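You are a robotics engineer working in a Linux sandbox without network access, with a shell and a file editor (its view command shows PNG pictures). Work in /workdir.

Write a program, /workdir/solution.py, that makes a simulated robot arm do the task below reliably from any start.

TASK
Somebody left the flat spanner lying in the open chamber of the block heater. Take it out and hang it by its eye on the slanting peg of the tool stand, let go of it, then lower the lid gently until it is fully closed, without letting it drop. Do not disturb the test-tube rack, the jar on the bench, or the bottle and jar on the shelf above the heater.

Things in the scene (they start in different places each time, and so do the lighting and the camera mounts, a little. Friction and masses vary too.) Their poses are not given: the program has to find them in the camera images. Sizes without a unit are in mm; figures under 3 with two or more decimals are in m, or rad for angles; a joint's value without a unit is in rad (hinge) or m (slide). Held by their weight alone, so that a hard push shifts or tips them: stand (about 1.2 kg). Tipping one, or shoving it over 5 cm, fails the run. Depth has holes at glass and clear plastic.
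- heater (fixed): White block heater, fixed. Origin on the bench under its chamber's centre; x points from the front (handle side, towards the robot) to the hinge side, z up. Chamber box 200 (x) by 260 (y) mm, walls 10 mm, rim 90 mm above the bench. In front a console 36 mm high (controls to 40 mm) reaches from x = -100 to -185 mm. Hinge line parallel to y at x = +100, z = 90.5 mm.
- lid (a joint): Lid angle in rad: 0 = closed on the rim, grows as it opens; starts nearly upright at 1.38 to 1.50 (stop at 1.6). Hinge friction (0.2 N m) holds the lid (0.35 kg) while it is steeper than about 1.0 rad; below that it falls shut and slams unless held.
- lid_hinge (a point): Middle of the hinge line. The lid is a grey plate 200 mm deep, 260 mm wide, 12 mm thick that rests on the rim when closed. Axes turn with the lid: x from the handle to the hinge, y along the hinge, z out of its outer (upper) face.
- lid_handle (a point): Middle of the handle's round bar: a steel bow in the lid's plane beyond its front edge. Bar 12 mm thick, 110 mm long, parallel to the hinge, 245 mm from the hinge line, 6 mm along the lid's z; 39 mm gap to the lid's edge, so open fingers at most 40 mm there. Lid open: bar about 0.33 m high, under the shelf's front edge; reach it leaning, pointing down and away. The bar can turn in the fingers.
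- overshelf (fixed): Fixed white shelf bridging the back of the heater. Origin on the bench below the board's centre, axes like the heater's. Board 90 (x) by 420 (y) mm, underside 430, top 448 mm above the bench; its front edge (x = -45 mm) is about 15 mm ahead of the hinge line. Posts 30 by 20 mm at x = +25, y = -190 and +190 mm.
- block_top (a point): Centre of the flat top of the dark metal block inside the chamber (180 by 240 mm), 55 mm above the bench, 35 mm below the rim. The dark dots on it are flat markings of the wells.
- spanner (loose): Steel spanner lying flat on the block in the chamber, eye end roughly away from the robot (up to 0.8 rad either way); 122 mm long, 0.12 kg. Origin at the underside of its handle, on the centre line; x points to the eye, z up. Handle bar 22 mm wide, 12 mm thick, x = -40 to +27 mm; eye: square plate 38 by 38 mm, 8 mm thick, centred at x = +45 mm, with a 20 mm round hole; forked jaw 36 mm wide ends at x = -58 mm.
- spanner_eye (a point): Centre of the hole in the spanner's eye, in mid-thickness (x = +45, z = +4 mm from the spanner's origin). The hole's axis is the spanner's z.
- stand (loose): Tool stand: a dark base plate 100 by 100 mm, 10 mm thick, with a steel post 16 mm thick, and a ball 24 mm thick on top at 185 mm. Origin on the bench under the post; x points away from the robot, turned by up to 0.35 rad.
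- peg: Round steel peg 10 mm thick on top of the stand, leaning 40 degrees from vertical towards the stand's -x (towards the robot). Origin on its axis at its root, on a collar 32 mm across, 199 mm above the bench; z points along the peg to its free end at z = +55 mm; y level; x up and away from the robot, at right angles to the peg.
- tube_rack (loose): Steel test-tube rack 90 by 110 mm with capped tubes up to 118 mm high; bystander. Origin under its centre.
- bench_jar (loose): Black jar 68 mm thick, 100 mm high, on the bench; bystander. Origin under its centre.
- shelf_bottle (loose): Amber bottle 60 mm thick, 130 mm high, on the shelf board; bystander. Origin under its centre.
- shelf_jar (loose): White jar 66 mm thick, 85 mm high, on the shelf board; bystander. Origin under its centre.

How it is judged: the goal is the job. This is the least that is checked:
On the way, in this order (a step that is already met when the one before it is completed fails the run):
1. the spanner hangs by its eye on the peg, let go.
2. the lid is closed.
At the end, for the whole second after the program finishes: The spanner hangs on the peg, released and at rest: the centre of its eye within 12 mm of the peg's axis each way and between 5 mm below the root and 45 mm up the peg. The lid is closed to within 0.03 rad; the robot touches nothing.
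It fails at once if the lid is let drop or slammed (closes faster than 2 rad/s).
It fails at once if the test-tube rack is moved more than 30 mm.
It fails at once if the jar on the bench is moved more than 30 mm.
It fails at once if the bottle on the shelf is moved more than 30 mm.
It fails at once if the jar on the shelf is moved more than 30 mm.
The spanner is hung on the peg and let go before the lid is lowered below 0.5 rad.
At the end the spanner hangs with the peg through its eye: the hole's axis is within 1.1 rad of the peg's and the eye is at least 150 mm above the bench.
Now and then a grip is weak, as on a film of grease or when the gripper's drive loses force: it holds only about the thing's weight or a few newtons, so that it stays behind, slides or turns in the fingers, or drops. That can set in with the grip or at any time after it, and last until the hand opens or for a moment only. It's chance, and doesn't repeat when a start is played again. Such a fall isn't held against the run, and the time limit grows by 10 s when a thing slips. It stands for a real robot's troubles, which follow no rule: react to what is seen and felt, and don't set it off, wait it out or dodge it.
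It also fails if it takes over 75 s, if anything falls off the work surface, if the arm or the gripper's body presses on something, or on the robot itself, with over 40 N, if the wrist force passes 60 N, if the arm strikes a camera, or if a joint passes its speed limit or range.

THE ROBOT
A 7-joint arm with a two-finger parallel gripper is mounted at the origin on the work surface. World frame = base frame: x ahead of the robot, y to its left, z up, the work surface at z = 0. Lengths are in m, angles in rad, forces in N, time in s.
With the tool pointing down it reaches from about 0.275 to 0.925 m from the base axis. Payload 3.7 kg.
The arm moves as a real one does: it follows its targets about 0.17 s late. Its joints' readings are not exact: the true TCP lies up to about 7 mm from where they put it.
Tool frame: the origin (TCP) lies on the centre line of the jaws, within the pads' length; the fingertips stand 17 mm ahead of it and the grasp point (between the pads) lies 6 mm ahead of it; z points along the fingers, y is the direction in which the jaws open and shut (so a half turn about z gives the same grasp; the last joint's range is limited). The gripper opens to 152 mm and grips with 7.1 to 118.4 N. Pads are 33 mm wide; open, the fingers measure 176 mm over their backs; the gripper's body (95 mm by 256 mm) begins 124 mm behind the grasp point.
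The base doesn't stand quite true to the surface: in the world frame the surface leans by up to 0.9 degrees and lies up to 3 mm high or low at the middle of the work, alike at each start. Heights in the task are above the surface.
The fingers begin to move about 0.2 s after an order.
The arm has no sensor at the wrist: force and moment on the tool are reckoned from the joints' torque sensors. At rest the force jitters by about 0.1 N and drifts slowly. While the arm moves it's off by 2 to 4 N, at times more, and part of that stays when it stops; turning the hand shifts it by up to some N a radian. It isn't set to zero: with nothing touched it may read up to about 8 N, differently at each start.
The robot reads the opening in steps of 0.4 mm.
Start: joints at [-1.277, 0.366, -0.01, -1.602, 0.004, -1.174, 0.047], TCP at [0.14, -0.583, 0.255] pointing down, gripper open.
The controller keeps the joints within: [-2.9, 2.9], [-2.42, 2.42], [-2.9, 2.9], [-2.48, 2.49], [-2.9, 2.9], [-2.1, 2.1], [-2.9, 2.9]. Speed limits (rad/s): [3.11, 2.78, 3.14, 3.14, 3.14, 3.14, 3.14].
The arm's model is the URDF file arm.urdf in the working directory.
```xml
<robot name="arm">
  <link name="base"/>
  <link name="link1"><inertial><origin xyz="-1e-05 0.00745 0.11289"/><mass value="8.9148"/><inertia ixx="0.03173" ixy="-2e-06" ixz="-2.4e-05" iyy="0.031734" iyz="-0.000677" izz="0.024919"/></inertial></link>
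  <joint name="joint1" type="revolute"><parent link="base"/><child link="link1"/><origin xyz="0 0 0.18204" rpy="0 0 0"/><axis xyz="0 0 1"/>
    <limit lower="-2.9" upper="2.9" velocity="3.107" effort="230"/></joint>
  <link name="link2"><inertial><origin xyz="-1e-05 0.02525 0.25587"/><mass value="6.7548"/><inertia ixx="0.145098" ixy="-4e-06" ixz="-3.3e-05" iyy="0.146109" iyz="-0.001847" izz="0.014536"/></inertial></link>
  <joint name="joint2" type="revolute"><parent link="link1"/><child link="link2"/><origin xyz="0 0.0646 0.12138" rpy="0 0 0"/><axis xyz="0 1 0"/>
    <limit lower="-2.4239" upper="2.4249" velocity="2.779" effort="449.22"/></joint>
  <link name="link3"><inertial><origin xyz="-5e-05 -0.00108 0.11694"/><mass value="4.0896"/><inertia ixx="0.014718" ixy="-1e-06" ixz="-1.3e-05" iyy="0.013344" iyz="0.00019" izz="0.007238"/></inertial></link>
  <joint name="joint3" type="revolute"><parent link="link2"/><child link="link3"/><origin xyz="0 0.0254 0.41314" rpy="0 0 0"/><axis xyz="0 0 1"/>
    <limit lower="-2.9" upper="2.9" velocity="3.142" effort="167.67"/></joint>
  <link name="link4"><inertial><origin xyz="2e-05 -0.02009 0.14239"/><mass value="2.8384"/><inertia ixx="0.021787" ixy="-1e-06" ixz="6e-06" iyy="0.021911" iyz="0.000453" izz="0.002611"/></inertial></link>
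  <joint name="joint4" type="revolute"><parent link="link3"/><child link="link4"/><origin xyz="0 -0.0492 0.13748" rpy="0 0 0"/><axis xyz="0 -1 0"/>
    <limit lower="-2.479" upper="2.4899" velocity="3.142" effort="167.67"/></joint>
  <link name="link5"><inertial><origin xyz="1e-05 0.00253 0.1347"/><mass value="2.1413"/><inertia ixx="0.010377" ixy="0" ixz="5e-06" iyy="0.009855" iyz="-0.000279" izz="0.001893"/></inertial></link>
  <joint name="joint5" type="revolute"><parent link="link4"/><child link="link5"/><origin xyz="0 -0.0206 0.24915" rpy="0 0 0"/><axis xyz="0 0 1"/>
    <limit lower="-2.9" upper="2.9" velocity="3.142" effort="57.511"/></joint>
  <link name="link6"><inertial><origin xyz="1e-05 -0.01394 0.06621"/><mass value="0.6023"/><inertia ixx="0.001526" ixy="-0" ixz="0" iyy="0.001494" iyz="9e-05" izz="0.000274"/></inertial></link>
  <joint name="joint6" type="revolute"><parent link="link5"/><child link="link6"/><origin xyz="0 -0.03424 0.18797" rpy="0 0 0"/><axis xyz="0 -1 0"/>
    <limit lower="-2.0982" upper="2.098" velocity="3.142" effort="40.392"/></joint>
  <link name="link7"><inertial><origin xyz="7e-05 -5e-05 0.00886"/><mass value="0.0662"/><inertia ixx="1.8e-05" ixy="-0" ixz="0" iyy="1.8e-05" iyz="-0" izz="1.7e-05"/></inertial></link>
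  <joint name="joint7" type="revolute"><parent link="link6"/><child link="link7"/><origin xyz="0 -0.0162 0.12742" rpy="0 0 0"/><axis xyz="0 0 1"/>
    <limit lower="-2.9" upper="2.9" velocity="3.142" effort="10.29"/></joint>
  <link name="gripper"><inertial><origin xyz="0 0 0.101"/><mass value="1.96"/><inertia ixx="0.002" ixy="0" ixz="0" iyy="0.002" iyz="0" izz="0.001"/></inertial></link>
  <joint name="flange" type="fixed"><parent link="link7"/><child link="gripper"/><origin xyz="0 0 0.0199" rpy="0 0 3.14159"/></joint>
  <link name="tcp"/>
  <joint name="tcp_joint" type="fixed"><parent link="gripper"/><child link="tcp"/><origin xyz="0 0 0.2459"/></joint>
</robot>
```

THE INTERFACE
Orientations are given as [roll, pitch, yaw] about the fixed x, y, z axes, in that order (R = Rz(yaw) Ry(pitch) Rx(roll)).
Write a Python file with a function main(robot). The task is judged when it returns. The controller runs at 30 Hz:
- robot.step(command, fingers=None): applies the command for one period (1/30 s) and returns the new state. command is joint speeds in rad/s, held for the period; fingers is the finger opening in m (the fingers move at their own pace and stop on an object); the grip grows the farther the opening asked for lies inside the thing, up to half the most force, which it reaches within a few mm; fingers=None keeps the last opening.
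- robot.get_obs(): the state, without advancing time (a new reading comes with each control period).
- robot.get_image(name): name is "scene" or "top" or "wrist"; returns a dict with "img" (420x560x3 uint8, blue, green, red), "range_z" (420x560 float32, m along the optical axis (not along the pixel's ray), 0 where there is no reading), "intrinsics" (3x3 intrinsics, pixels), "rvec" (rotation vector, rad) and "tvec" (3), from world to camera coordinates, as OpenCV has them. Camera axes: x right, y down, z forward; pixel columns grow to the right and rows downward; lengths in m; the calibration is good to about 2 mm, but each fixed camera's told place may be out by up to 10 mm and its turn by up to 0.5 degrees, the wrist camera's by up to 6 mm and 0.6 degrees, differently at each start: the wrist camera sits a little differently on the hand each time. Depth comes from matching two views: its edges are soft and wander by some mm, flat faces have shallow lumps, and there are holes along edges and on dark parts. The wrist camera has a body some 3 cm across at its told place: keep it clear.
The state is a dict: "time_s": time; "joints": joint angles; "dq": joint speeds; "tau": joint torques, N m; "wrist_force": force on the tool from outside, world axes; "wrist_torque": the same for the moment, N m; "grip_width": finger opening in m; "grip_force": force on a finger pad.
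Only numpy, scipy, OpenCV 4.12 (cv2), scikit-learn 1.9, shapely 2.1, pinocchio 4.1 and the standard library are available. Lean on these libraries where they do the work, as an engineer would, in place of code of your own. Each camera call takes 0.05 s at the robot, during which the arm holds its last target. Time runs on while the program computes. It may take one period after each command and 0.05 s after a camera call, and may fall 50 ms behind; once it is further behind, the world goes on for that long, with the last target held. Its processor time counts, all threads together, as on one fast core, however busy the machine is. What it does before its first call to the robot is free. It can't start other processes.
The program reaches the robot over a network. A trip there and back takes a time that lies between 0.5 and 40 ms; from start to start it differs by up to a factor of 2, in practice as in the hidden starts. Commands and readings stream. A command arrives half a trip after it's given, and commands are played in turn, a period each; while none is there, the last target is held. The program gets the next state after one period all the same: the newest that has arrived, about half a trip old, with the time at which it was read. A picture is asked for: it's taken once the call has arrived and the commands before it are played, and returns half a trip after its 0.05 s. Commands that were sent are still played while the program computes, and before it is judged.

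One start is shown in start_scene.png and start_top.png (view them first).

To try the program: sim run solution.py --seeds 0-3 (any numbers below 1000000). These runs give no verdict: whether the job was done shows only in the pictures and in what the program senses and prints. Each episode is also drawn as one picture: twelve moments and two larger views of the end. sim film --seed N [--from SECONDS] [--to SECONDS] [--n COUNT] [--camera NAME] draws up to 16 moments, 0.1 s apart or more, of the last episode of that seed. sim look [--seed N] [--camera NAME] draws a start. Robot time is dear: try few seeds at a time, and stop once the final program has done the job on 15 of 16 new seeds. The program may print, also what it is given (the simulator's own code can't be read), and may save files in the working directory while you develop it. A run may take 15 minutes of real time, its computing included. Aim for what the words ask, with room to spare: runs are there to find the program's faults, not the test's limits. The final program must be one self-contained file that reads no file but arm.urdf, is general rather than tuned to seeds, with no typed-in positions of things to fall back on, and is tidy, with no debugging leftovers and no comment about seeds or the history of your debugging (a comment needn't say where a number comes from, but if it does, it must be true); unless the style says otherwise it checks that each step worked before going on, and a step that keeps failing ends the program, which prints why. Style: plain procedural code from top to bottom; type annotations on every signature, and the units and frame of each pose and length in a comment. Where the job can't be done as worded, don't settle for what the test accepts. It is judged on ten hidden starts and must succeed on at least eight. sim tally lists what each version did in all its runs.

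View /workdir/start_scene.png

View /workdir/start_top.png

```bash
cd /workdir; ls -la; sim --help; sim run --help; sim film --help; sim look --help; nproc; python3 --version
```

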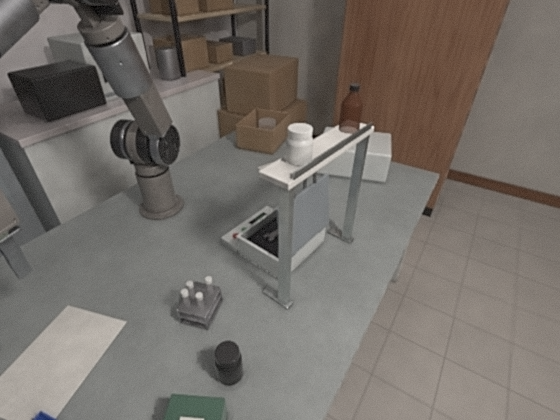

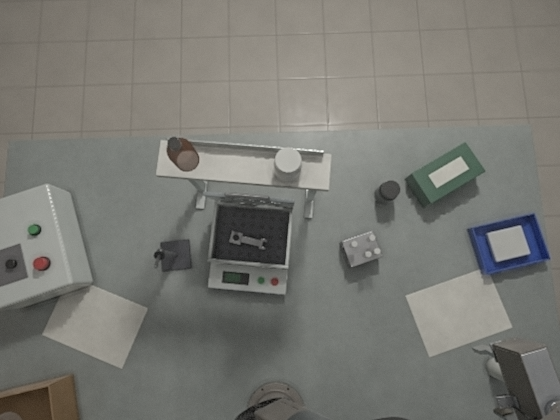

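```text
total 608
drwxr-xr-x  3 agent agent   4096 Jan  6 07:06 .
drwxr-xr-x 23 root  root    4096 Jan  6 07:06 ..
-rw-r--r--  1 agent agent   3485 Jan  1  1970 arm.urdf
drwxr-xr-x  2 agent agent   4096 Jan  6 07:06 pics
-rw-r--r--  1 agent agent 333474 Jan  1  1970 start_scene.png
-rw-r--r--  1 agent agent 270253 Jan  1  1970 start_top.png
usage: sim [-h] {run,look,film,tally} ...

positional arguments:
  {run,look,film,tally}

options:
  -h, --help            show this help message and exit
usage: sim run [-h] [--seeds SEEDS] [--film] program

positional arguments:
  program

options:
  -h, --help     show this help message and exit
  --seeds SEEDS
  --film
usage: sim film [-h] [--seed SEED] [--from START] [--to STOP] [--n N]
                [--camera CAMERA]

options:
  -h, --help       show this help message and exit
  --seed SEED
  --from START
  --to STOP
  --n N
  --camera CAMERA
usage: sim look [-h] [--seed SEED] [--camera CAMERA]

options:
  -h, --help       show this help message and exit
  --seed SEED
  --camera CAMERA
4
Python 3.13.15
```

```bash
cd /workdir; ls pics; for s in 1 2 3 4 5 6; do sim look --seed $s --camera top; done; sim look --seed 1 --camera wrist; sim look --seed 1; ls pics; python3 -c "import cv2,pinocchio,scipy;print(cv2.__version__)"; python3 -c "import matplotlib"
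```

```text
picture: /workdir/pics/look_1.png
picture: /workdir/pics/look_2.png
picture: /workdir/pics/look_3.png
picture: /workdir/pics/look_4.png
picture: /workdir/pics/look_5.png
picture: /workdir/pics/look_6.png
picture: /workdir/pics/look_7.png
picture: /workdir/pics/look_8.png
look_1.png
look_2.png
look_3.png
look_4.png
look_5.png
look_6.png
look_7.png
look_8.png
4.12.0
Traceback (most recent call last):
  File "<string>", line 1, in <module>
    import matplotlib
ModuleNotFoundError: No module named 'matplotlib'
```

```bash
cd /workdir; python3 -c "
import cv2,numpy as np
I=[cv2.imread(f'pics/look_{i}.png') for i in range(1,9)]
print([i.shape for i in I])
I=[cv2.resize(i,(560,420)) for i in I]
I.append(I[-1]*0)
cv2.imwrite('m.png',np.vstack([np.hstack(I[i:i+3]) for i in (0,3,6)]))"
```

View /workdir/m.png

```text
[(420, 560, 3), (420, 560, 3), (420, 560, 3), (420, 560, 3), (420, 560, 3), (420, 560, 3), (420, 560, 3), (420, 560, 3)]
```

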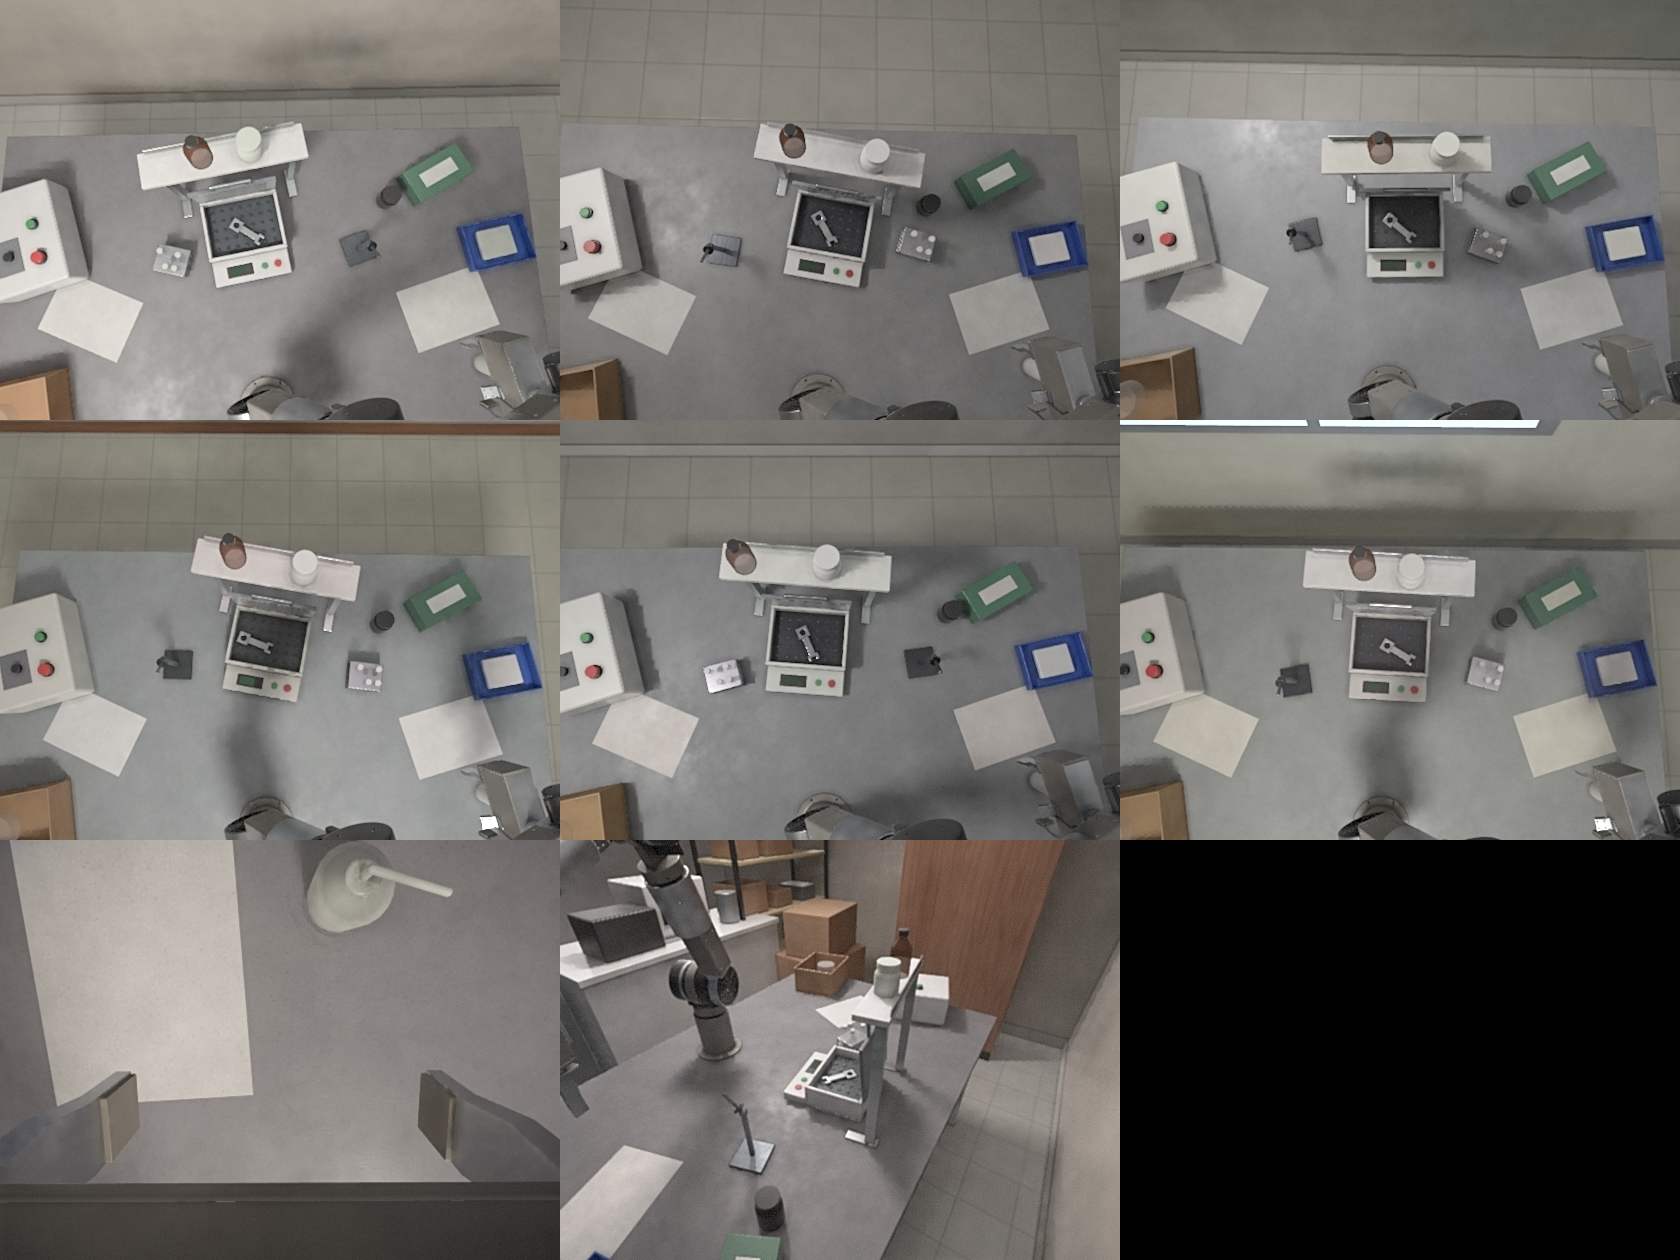

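```bash
cd /workdir; mkdir -p data; cat > cap0.py <<'E'
import pickle, glob, numpy as np
def main(robot):
    o=robot.get_obs()
    d={n:robot.get_image(n) for n in ("top","scene","wrist")}
    d['top2']=robot.get_image('top')
    d['obs']=o
    k=len(glob.glob('/workdir/data/s_*.pkl'))
    pickle.dump(d,open(f'/workdir/data/s_{k}.pkl','wb'))
    print(k,o, robot.get_obs()['time_s'])
E
time sim run cap0.py --seeds 0-0; ls data pics
```

```text
seed 0: ran (1.62 s)
  peaks (forces smoothed over 0.04 s; joint_speed as a share of its limit): {'wrist_N': 0.04, 'joint_speed': 0.0}
  printed:
    0 {'time_s': 0.0, 'joints': array([-1.27721743,  0.36686394, -0.0100026 , -1.60256869,  0.00402503,
           -1.1736984 ,  0.0468076 ]), 'dq': array([-0.00308211, -0.00139785, -0.00247615, -0.00044266,  0.00129215,
            0.0047873 ,  0.00060678]), 'tau': array([ -0.88526549, -68.81292269,  -3.50667361,  22.42079708,
            -1.72933494,   0.22445963,   0.0799111 ]), 'wrist_force': array([ 1.84839911,  1.39710636, -2.20265101]), 'wrist_torque': array([ 0.23865847, -0.21117803,  0.06549612]), 'grip_force': 0.0, 'grip_width': 0.15252} 0.3
1 run
data:
s_0.pkl

pics:
look_1.png
look_2.png
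look_3.png
look_4.png
look_5.png
look_6.png
look_7.png
look_8.png

real	0m2.950s
user	0m0.026s
sys	0m0.011s
```

```bash
cd /workdir; sim run cap0.py --seeds 1-7 | grep seed; cat > an.py <<'E'
import pickle,cv2,numpy as np,pinocchio as pin
np.set_printoptions(precision=4,suppress=True,linewidth=150)
M=pin.buildModelFromUrdf('arm.urdf');D=M.createData();F=M.getFrameId('tcp')
def fk(q):
    pin.framesForwardKinematics(M,D,np.array(q));return D.oMf[F].homogeneous.copy()
def campose(s):
    R=cv2.Rodrigues(np.array(s['rvec'],float))[0];T=np.eye(4);T[:3,:3]=R.T;T[:3,3]=-R.T@np.ravel(s['tvec']);return T
def cloud(s):
    K=np.array(s['intrinsics']);z=s['range_z'];v,u=np.mgrid[:420,:560]
    P=np.stack([(u-K[0,2])/K[0,0]*z,(v-K[1,2])/K[1,1]*z,z],-1);T=campose(s)
    return P@T[:3,:3].T+T[:3,3]
if __name__=='__main__':
  for k in range(8):
    d=pickle.load(open(f'data/s_{k}.pkl','rb'))
    if k<2:
      for n in ('top','scene','wrist'):print(n,campose(d[n]),d[n]['intrinsics'])
      print(fk(d['obs']['joints']))
    print((np.linalg.inv(fk(d['obs']['joints']))@campose(d['wrist']))[:3])
  d=pickle.load(open(f'data/s_0.pkl','rb'))
  rows=[]
  for n in ('top','scene','wrist'):
    z=cloud(d[n])[...,2];h=cv2.applyColorMap(np.clip((z+.02)/.4*255,0,255).astype('u1'),cv2.COLORMAP_TURBO);h[d[n]['range_z']==0]=0
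    rows.append(np.vstack([d[n]['img'],h]))
  cv2.imwrite('m.png',np.hstack(rows))
E
python3 an.py
```

View /workdir/m.png

```text
seed 1: ran (1.63 s)
seed 2: ran (1.59 s)
seed 3: ran (1.59 s)
seed 4: ran (1.62 s)
seed 5: ran (1.66 s)
seed 6: ran (1.62 s)
seed 7: ran (1.62 s)
top [[-0.0101 -0.9872  0.1594  0.4325]
 [-0.9999  0.0078 -0.015  -0.0251]
 [ 0.0136 -0.1595 -0.9871  1.3855]
 [ 0.      0.      0.      1.    ]] [[400.3401   0.     275.8938]
 [  0.     400.3401 208.1023]
 [  0.       0.       1.    ]]
scene [[ 0.8318  0.3359 -0.4418  1.0359]
 [ 0.555  -0.516   0.6525 -0.6715]
 [-0.0088 -0.788  -0.6157  0.863 ]
 [ 0.      0.      0.      1.    ]] [[327.2522   0.     273.3647]
 [  0.     327.2522 206.8311]
 [  0.       0.       1.    ]]
wrist [[-0.9722 -0.2288 -0.0501  0.1615]
 [-0.2342  0.9508  0.2028 -0.6547]
 [ 0.0012  0.2089 -0.9779  0.4802]
 [ 0.      0.      0.      1.    ]] [[464.696    0.     279.5578]
 [  0.     464.696  212.6095]
 [  0.       0.       1.    ]]
[[ 0.2337 -0.9723 -0.0003  0.1401]
 [-0.9723 -0.2337  0.0015 -0.5829]
 [-0.0015 -0.0001 -1.      0.2548]
 [ 0.      0.      0.      1.    ]]
[[ 0.0005 -0.9783 -0.2074  0.0744]
 [ 1.      0.0002  0.0014 -0.0041]
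 [-0.0013 -0.2074  0.9783 -0.2255]]
top [[ 0.0234 -0.9908  0.1335  0.4377]
 [-0.9997 -0.0241 -0.004  -0.0142]
 [ 0.0072 -0.1334 -0.991   1.4131]
 [ 0.      0.      0.      1.    ]] [[400.3401   0.     275.8938]
 [  0.     400.3401 208.1023]
 [  0.       0.       1.    ]]
scene [[ 0.8263  0.3376 -0.4508  1.0544]
 [ 0.563  -0.5156  0.6459 -0.6768]
 [-0.0144 -0.7875 -0.6161  0.8464]
 [ 0.      0.      0.      1.    ]] [[327.2522   0.     273.3647]
 [  0.     327.2522 206.8311]
 [  0.       0.       1.    ]]
wrist [[-0.9722 -0.2288 -0.0501  0.1615]
 [-0.2342  0.9508  0.2028 -0.6547]
 [ 0.0012  0.2089 -0.9779  0.4802]
 [ 0.      0.      0.      1.    ]] [[464.696    0.     279.5578]
 [  0.     464.696  212.6095]
 [  0.       0.       1.    ]]
[[ 0.2337 -0.9723 -0.0003  0.1401]
 [-0.9723 -0.2337  0.0015 -0.5829]
 [-0.0015 -0.0001 -1.      0.2548]
 [ 0.      0.      0.      1.    ]]
[[ 0.0005 -0.9783 -0.2074  0.0744]
 [ 1.      0.0002  0.0014 -0.0041]
 [-0.0013 -0.2074  0.9783 -0.2256]]
[[ 0.0005 -0.9783 -0.2074  0.0744]
 [ 1.      0.0002  0.0014 -0.0041]
 [-0.0013 -0.2074  0.9783 -0.2256]]
[[ 0.0005 -0.9783 -0.2074  0.0744]
 [ 1.      0.0002  0.0014 -0.0041]
 [-0.0013 -0.2074  0.9783 -0.2256]]
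[[ 0.0005 -0.9783 -0.2074  0.0744]
 [ 1.      0.0002  0.0014 -0.0041]
 [-0.0013 -0.2074  0.9783 -0.2256]]
[[ 0.0005 -0.9783 -0.2074  0.0744]
 [ 1.      0.0002  0.0014 -0.0041]
 [-0.0013 -0.2074  0.9783 -0.2256]]
[[ 0.0005 -0.9783 -0.2074  0.0744]
 [ 1.      0.0002  0.0014 -0.0041]
 [-0.0013 -0.2074  0.9783 -0.2255]]
[[ 0.0005 -0.9783 -0.2074  0.0744]
 [ 1.      0.0002  0.0014 -0.0041]
 [-0.0013 -0.2074  0.9783 -0.2256]]
```

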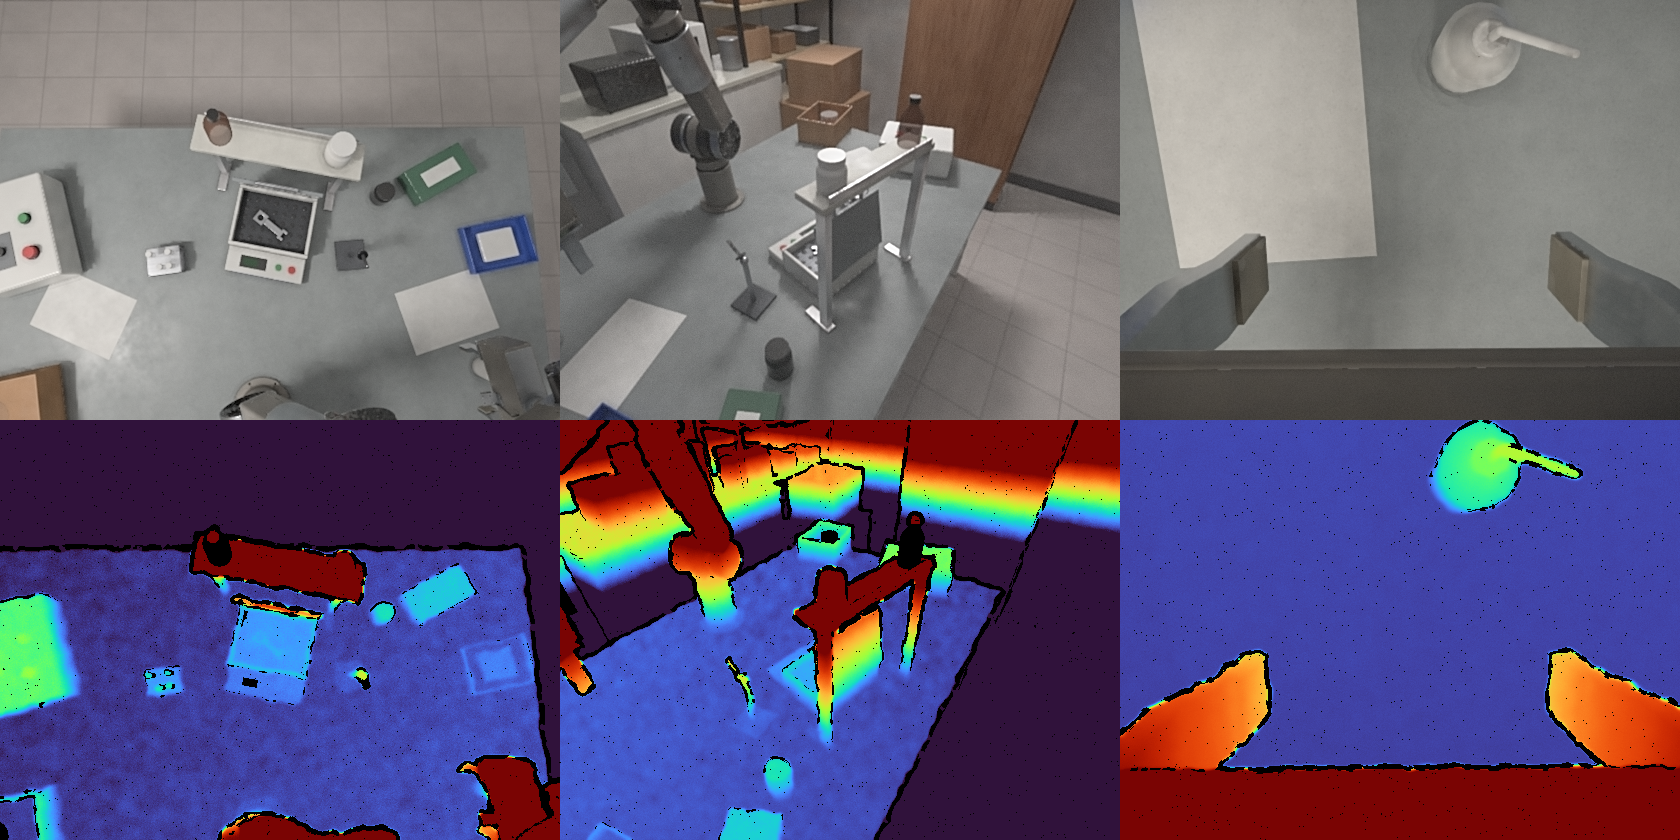

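```bash
cd /workdir; cat > an2.py <<'E'
from an import *
rows=[];pads=[]
for k in range(8):
    d=pickle.load(open(f'data/s_{k}.pkl','rb'))
    P=cloud(d['top']);ok=d['top']['range_z']>0
    h=cv2.applyColorMap(np.clip((P[...,2]+.02)/.3*255,0,255).astype('u1'),cv2.COLORMAP_TURBO);h[~ok]=0
    rows.append(cv2.resize(h[110:310,130:410],None,fx=1.5,fy=1.5,interpolation=0))
    s=P[ok&(abs(P[...,2]-.448)<.015)&(P[...,0]>.4)&(abs(P[...,1])<.45)]
    print(k,cv2.minAreaRect(s[:,:2].astype('f4')))
    pads.append(d['wrist']['img'][210:360])
    Pw=cloud(d['wrist']);T=np.linalg.inv(fk(d['obs']['joints']));Q=Pw@T[:3,:3].T+T[:3,3];ok=d['wrist']['range_z']>0
    b=Q[385:,][ok[385:]];print('  body',np.percentile(b,[2,50,98],axis=0).T.ravel())
    for sg in (1,-1):
        f=Q[ok&(Q[...,2]<.03)&(Q[...,2]>-.02)&(Q[...,1]*sg>0)];print('  finger',np.percentile(f,[2,50,98],axis=0).T.ravel())
cv2.imwrite('m.png',np.vstack([np.hstack(rows[:4]),np.hstack(rows[4:])]))
cv2.imwrite('m2.png',cv2.resize(np.hstack([np.vstack(pads[:4]),np.vstack(pads[4:])]),None,fx=1.6,fy=1.6))
E
python3 an2.py
```

View /workdir/m.png

View /workdir/m2.png

```text
0 ((0.7465710043907166, -0.048279792070388794), (0.41572582721710205, 0.11214932054281235), 79.11665344238281)
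  body [ 0.0265  0.0274  0.0282 -0.049  -0.0039  0.0409 -0.1608 -0.1562 -0.151 ]
  finger [-0.027   0.0007  0.0136  0.076   0.0777  0.1121 -0.0193 -0.0049  0.0234]
  finger [-0.0305  0.      0.012  -0.0995 -0.0755 -0.0742 -0.0194 -0.0056  0.0237]
1 ((0.7060366868972778, -0.041770532727241516), (0.09947776794433594, 0.4144512712955475), 2.5670175552368164)
  body [ 0.0304  0.0312  0.032  -0.0453 -0.0039  0.0374 -0.166  -0.1618 -0.157 ]
  finger [-0.0161  0.006   0.0169  0.0742  0.0753  0.0929 -0.0195 -0.0071  0.0199]
  finger [-0.0217  0.0059  0.0167 -0.0942 -0.0764 -0.0755 -0.0195 -0.0073  0.0189]
2 ((0.7349547147750854, -0.017539337277412415), (0.4079578220844269, 0.09199471771717072), 79.9870834350586)
  body [ 0.0315  0.0323  0.0332 -0.0444 -0.0039  0.036  -0.1677 -0.1635 -0.1588]
  finger [-0.0168  0.0067  0.0187  0.0748  0.0761  0.1039 -0.0195 -0.0042  0.025 ]
  finger [-0.0191  0.0059  0.0174 -0.1031 -0.0766 -0.0753 -0.0194 -0.0035  0.0234]
3 ((0.7139806151390076, 0.1136629581451416), (0.09417804330587387, 0.41248762607574463), 9.834465026855469)
  body [ 0.0276  0.0284  0.0293 -0.0481 -0.004   0.0398 -0.1623 -0.1577 -0.1527]
  finger [-0.0233  0.0022  0.0139  0.0707  0.072   0.0971 -0.0193 -0.0053  0.0213]
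  finger [-0.0266  0.0007  0.0135 -0.1079 -0.0807 -0.0797 -0.0195 -0.005   0.0228]
4 ((0.7292110323905945, -0.03983263671398163), (0.42222845554351807, 0.10766901075839996), 79.64405059814453)
  body [ 0.0254  0.0262  0.027  -0.0499 -0.004   0.0423 -0.1591 -0.1545 -0.1492]
  finger [-0.0345 -0.0001  0.0119  0.076   0.0776  0.1012 -0.0194 -0.0047  0.0229]
  finger [-0.0299  0.0012  0.0125 -0.0934 -0.0754 -0.0741 -0.0195 -0.0047  0.0233]
5 ((0.7339054346084595, 0.03882892429828644), (0.4039575159549713, 0.09046333283185959), 84.48603820800781)
  body [ 0.0338  0.0347  0.0355 -0.0418 -0.004   0.0343 -0.1709 -0.167  -0.1625]
  finger [-0.0144  0.0074  0.0198  0.0772  0.0782  0.0952 -0.0194 -0.0029  0.0247]
  finger [-0.0143  0.009   0.0211 -0.0935 -0.0758 -0.0745 -0.0196 -0.0038  0.0223]
6 ((0.7307873964309692, -0.024340465664863586), (0.4136333763599396, 0.10016988962888718), 87.35462188720703)
  body [ 0.0297  0.0305  0.0314 -0.046  -0.004   0.0378 -0.1651 -0.1608 -0.1561]
  finger [-0.0308  0.003   0.0155  0.0762  0.0776  0.1002 -0.0196 -0.0063  0.0215]
  finger [-0.0272  0.004   0.0155 -0.0994 -0.075  -0.0734 -0.0196 -0.0071  0.0238]
7 ((0.7263622879981995, 0.06490577757358551), (0.4129936397075653, 0.09560844302177429), 83.98681640625)
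  body [ 0.0298  0.0307  0.0316 -0.0462 -0.004   0.0376 -0.1654 -0.1612 -0.156 ]
  finger [-0.027   0.004   0.0162  0.0735  0.0744  0.0966 -0.0195 -0.0054  0.0212]
  finger [-0.0269  0.0043  0.0151 -0.1047 -0.0786 -0.0771 -0.0194 -0.005   0.0248]
```

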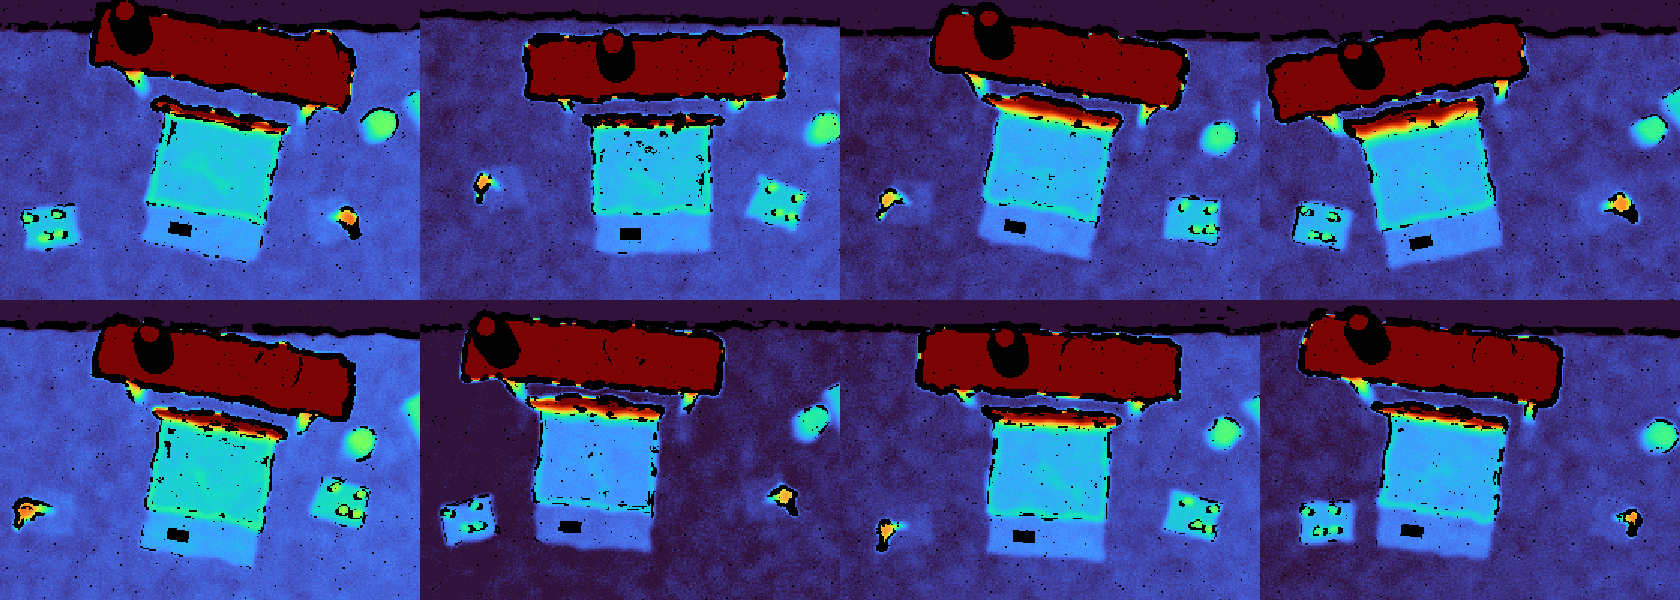

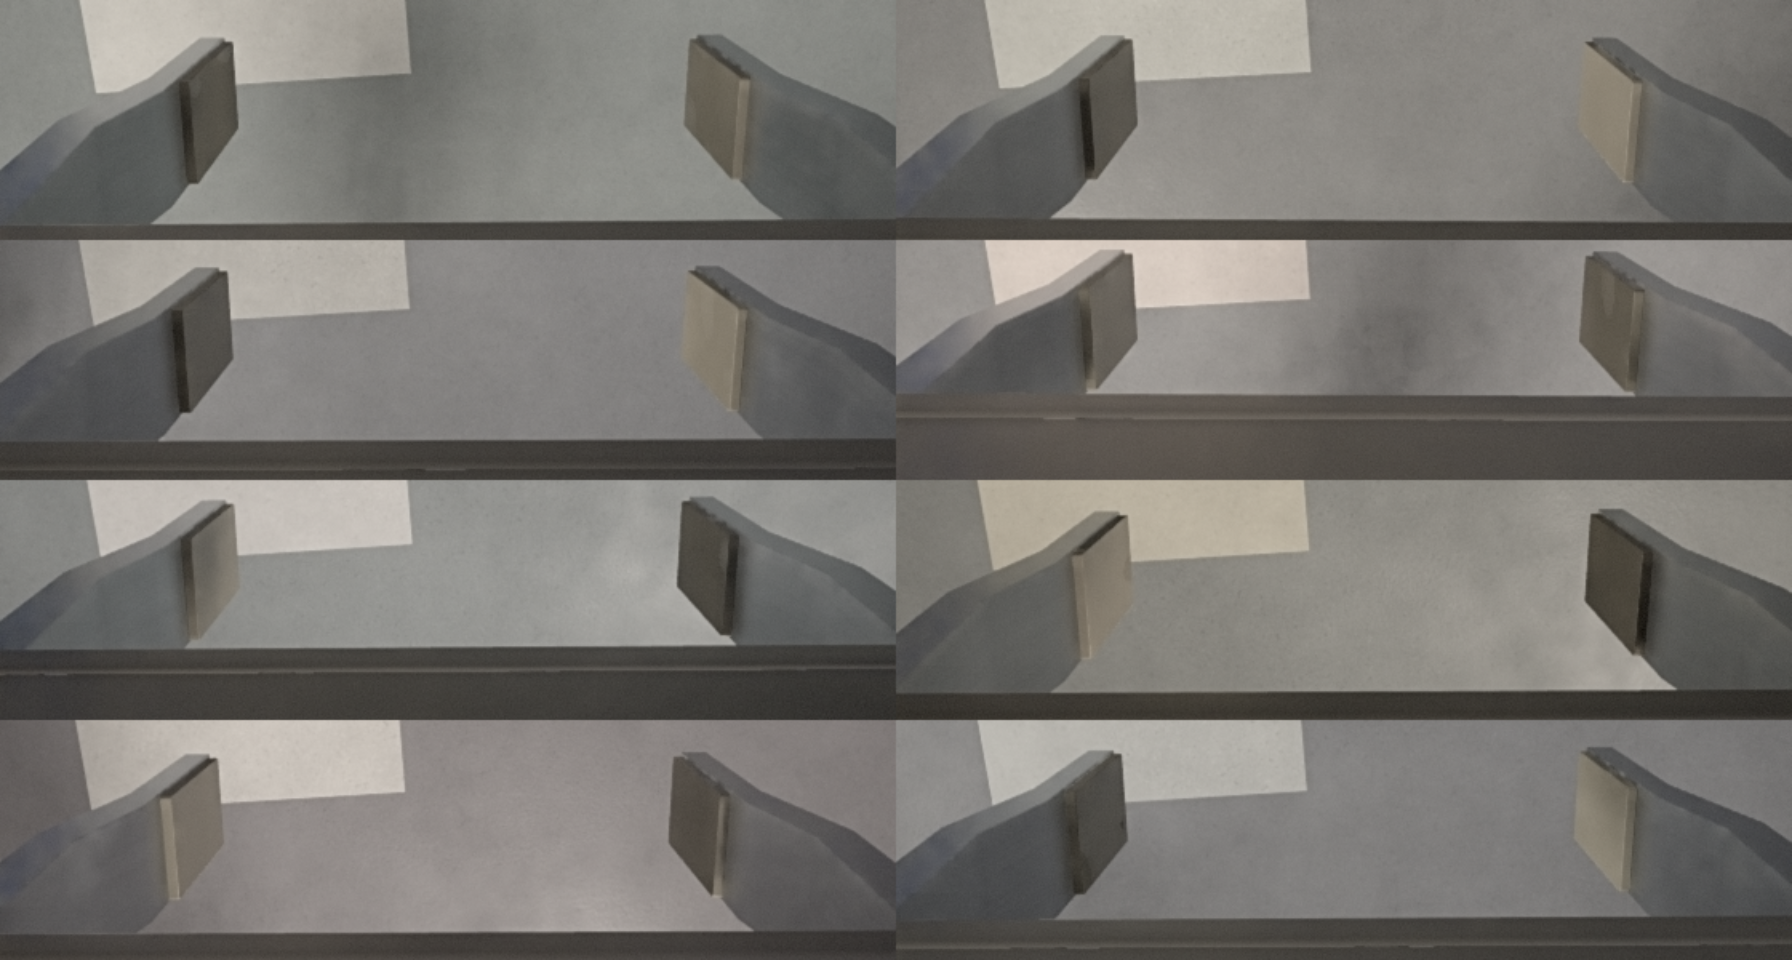

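```bash
cd /workdir; cat > lib.py <<'E'
import numpy as np, cv2, pinocchio as pin, pickle, glob, time
from scipy.spatial.transform import Rotation as Ro
np.set_printoptions(precision=4,suppress=True,linewidth=150)
M=pin.buildModelFromUrdf('arm.urdf');D=M.createData();F=M.getFrameId('tcp')
def fk(q):
    pin.framesForwardKinematics(M,D,np.array(q));return D.oMf[F].homogeneous.copy()
def campose(s):
    R=cv2.Rodrigues(np.array(s['rvec'],float))[0];T=np.eye(4);T[:3,:3]=R.T;T[:3,3]=-R.T@np.ravel(s['tvec']);return T
def cloud(s,T=None):
    K=np.array(s['intrinsics']);z=s['range_z'];v,u=np.mgrid[:420,:560]
    P=np.stack([(u-K[0,2])/K[0,0]*z,(v-K[1,2])/K[1,1]*z,z],-1);T=campose(s) if T is None else T
    return P@T[:3,:3].T+T[:3,3]
def pose(p,yaw=0,lean=0,spin=0):
    T=np.eye(4);T[:3,3]=p
    T[:3,:3]=(Ro.from_euler('z',yaw)*Ro.from_euler('y',-lean)*Ro.from_euler('z',spin)*Ro.from_euler('x',np.pi)).as_matrix();return T
def ik(T,q,n=60):
    q=q.copy()
    for i in range(n):
        C=fk(q);e=np.r_[T[:3,3]-C[:3,3],pin.log3(T[:3,:3]@C[:3,:3].T)]
        J=pin.computeFrameJacobian(M,D,q,F,pin.LOCAL_WORLD_ALIGNED)
        Ji=J.T@np.linalg.inv(J@J.T+1e-5*np.eye(6));z=np.zeros(7);z[2]=-.3*q[2]
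        d=Ji@e+z-Ji@J@z;q+=d*min(1,.3/abs(d).max())
    return q
class A:
    def __init__(s,r): s.r=r;s.o=r.get_obs();s.q=s.o['joints'].copy();s.log=[]
    def step(s,q,f=None):
        s.o=s.r.step((q-s.q)*30,f);s.q=q.copy();s.log.append((s.q,s.o))
    def wait(s,t,f=None):
        for i in range(int(t*30)):s.step(s.q,f)
    def movej(s,q,f=None):
        q0=s.q.copy();n=int(30*max(.8,abs(q-q0).max()*1.875/1.6))
        for i in range(1,n+1):
            u=i/n;s.step(q0+(q-q0)*(10*u**3-15*u**4+6*u**5),f)
    def go(s,T,f=None):
        s.movej(ik(T,s.q),f);s.wait(.6)
E
cat > cap1.py <<'E'
import sys;sys.path.insert(0,'/workdir')
from lib import *
def main(robot):
    a=A(robot);d={}
    def snap(k,names=('wrist',)):
        d[k]={n:robot.get_image(n) for n in names};d[k]['obs']=robot.get_obs();print(k,a.o['time_s'],a.o['joints']-a.q,a.o['wrist_force'],a.q)
    snap('start',('top','scene','wrist'))
    P=cloud(d['start']['top']);ok=d['start']['top']['range_z']>0
    s=P[ok&(abs(P[...,2]-.448)<.015)&(P[...,0]>.4)&(abs(P[...,1])<.45)]
    c=s[:,:2].mean(0);v=np.linalg.eigh(np.cov(s[:,:2].T))[1][:,0];v*=np.sign(v[0]);yaw=np.arctan2(v[1],v[0]);h=c-.13*v
    s=P[ok&(abs(P[...,2]-.2)<.05)&(P[...,0]>.35)&(P[...,0]<.62)&(abs(P[...,1])<.45)&(abs(P[...,1]-h[1])>.17)]
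    st=np.median(s,0);print(h,yaw,st)
    a.go(pose([.42,-.35,.36],-.3));snap('g1',('top','scene'))
    a.go(pose([.42,-.35,.36],-1.5),.03);snap('g2',('top','scene','wrist'))
    l=.7;ax=np.array([-np.sin(l),0,np.cos(l)]);px=np.array([np.cos(l),0,np.sin(l)]);root=np.r_[st[:2],.199]
    a.go(pose(root+ax*.14-px*.055,0,l),.022);snap('peg1')
    a.go(pose(root+ax*.085-px*.055,0,l));snap('peg2')
    a.go(pose(root+[-.06,0,.13],0,.1),.08);snap('peg3')
    a.go(pose(np.r_[h-.08*v,.3],yaw,.2));snap('h0')
    a.go(pose(np.r_[h-.07*v,.18],yaw,.3));snap('h1',('wrist','scene'))
    a.go(pose(np.r_[h-.02*v,.37],yaw,.8),.04);snap('lid',('wrist','scene'))
    d['log']=a.log
    pickle.dump(d,open(f'/workdir/data/c_{int(h[0]*1e4)}.pkl','wb'))
E
sim run cap1.py --seeds 0-1; ls data
```

```text
seed 0: ran (17.66 s, 0.07 s of it while the program computed)
  peaks (forces smoothed over 0.04 s; joint_speed as a share of its limit): {'wrist_N': 5.9, 'joint_speed': 0.51}
  printed:
    start 0.0 [0. 0. 0. 0. 0. 0. 0.] [ 1.8484  1.3971 -2.2027] [-1.2772  0.3669 -0.01   -1.6026  0.004  -1.1737  0.0468]
    [ 0.6039 -0.0208] -0.2055484965657268 [ 0.484  -0.2943  0.1971]
    g1 1.625 [-0.0029  0.0008 -0.0011  0.0001  0.0004  0.0005  0.0002] [-2.1662  1.0965 -2.8842] [-0.6394  0.2155  0.     -1.5582 -0.     -1.3679 -0.3394]
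    g2 3.7917 [ 0.0001 -0.0012 -0.0001  0.0005 -0.0001  0.0002 -0.0002] [ 0.0795  1.8957 -2.8435] [-0.6394  0.2155 -0.     -1.5582  0.     -1.3679  0.8606]
    peg1 7.6917 [-0.0001 -0.0006  0.      0.0009 -0.0003 -0.0001 -0.    ] [-0.7211 -0.2055 -6.3245] [-1.2094 -0.0474 -0.0002 -2.2273  0.8812 -0.8965 -1.76  ]
    peg2 9.175 [ 0.0001 -0.0013 -0.0002  0.0008 -0.0001  0.     -0.    ] [-3.264  -0.7945 -5.2143] [-1.1208  0.0489  0.     -2.2557  0.9904 -0.7666 -1.8398]
    peg3 11.2917 [-0.0008 -0.0005 -0.0002  0.0001  0.0005  0.0005 -0.0002] [-5.6407 -1.3756 -5.5206] [-0.5907  0.1203  0.     -1.7451  0.0598 -1.1937 -0.6105]
    h0 13.075 [-0.0009 -0.0002 -0.0002  0.0017 -0.0001 -0.0008 -0.    ] [-1.6885 -0.4727 -3.3426] [ 0.0926  0.0804  0.     -1.8902 -0.0703 -0.9807  0.3317]
    h1 14.5583 [-0.0001 -0.0015 -0.0001  0.001  -0.0001 -0.0001 -0.    ] [-3.9128 -1.3826 -4.0695] [ 0.1106  0.1716 -0.     -2.1458 -0.1781 -0.5453  0.4556]
    lid 16.1167 [-0.0001  0.0013 -0.0002  0.0008 -0.     -0.0001 -0.0001] [-2.6849  1.0179 -6.0812] [ 0.1717 -0.1414  0.     -2.285  -0.8676 -0.3538  1.1053]
seed 1: ran (17.39 s)
  peaks (forces smoothed over 0.04 s; joint_speed as a share of its limit): {'wrist_N': 5.9, 'joint_speed': 0.51}
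  printed:
    start 0.0 [0. 0. 0. 0. 0. 0. 0.] [-0.3875 -2.8688 -0.6094] [-1.2772  0.3669 -0.01   -1.6026  0.004  -1.1737  0.0468]
    [0.5803 0.0917] 0.17932353969423856 [ 0.4975 -0.3067  0.1887]
    g1 1.6333 [-0.0029  0.0008 -0.0011  0.0001  0.0004  0.0005  0.0002] [1.7544 1.0501 0.4408] [-0.6394  0.2155  0.     -1.5582 -0.     -1.3679 -0.3394]
    g2 3.8 [ 0.0001 -0.0012 -0.0001  0.0005 -0.0001  0.0002 -0.0002] [-0.2824 -0.6774 -1.3606] [-0.6394  0.2155 -0.     -1.5582  0.     -1.3679  0.8606]
    peg1 7.6833 [-0.0001 -0.0006 -0.      0.0009 -0.0003 -0.0002  0.    ] [-2.0469  1.099   1.4001] [-1.1847 -0.0172 -0.0001 -2.1984  0.8857 -0.8801 -1.7447]
    peg2 9.1667 [ 0.0001 -0.0013 -0.0001  0.0008 -0.0001  0.     -0.    ] [-2.0593  1.922   1.2983] [-1.1011  0.0777  0.     -2.2234  0.9921 -0.7562 -1.8239]
    peg3 11.25 [-0.0008 -0.0005 -0.0001  0.      0.0005  0.0005 -0.0002] [ 1.3885  1.6357 -1.541 ] [-0.5962  0.1525  0.     -1.7071  0.0602 -1.1998 -0.6157]
    h0 12.8667 [-0.0015  0.0002  0.0019  0.0019 -0.0002 -0.0009 -0.    ] [-0.5631  3.4801  1.2224] [ 0.2189  0.0452  0.     -1.9215 -0.0095 -0.9751  0.0441]
    h1 14.35 [ 0.     -0.0015 -0.      0.001  -0.0002 -0.0001  0.    ] [-0.2374  2.3698  0.5348] [ 0.2217  0.1384 -0.     -2.1702 -0.0246 -0.5334  0.0616]
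    lid 15.9167 [ 0.0001  0.0012 -0.0005  0.0008 -0.0001 -0.0001  0.    ] [-3.6899  2.6734 -0.9607] [ 0.2367 -0.1914  0.0003 -2.2545 -0.1487 -0.2822  0.1831]
seed 0 drawn, picture: /workdir/pics/film_10_0.png
seed 1 drawn, picture: /workdir/pics/film_10_1.png
2 run
c_5802.pkl
c_6038.pkl
s_0.pkl
s_1.pkl
s_2.pkl
s_3.pkl
s_4.pkl
s_5.pkl
s_6.pkl
s_7.pkl
```

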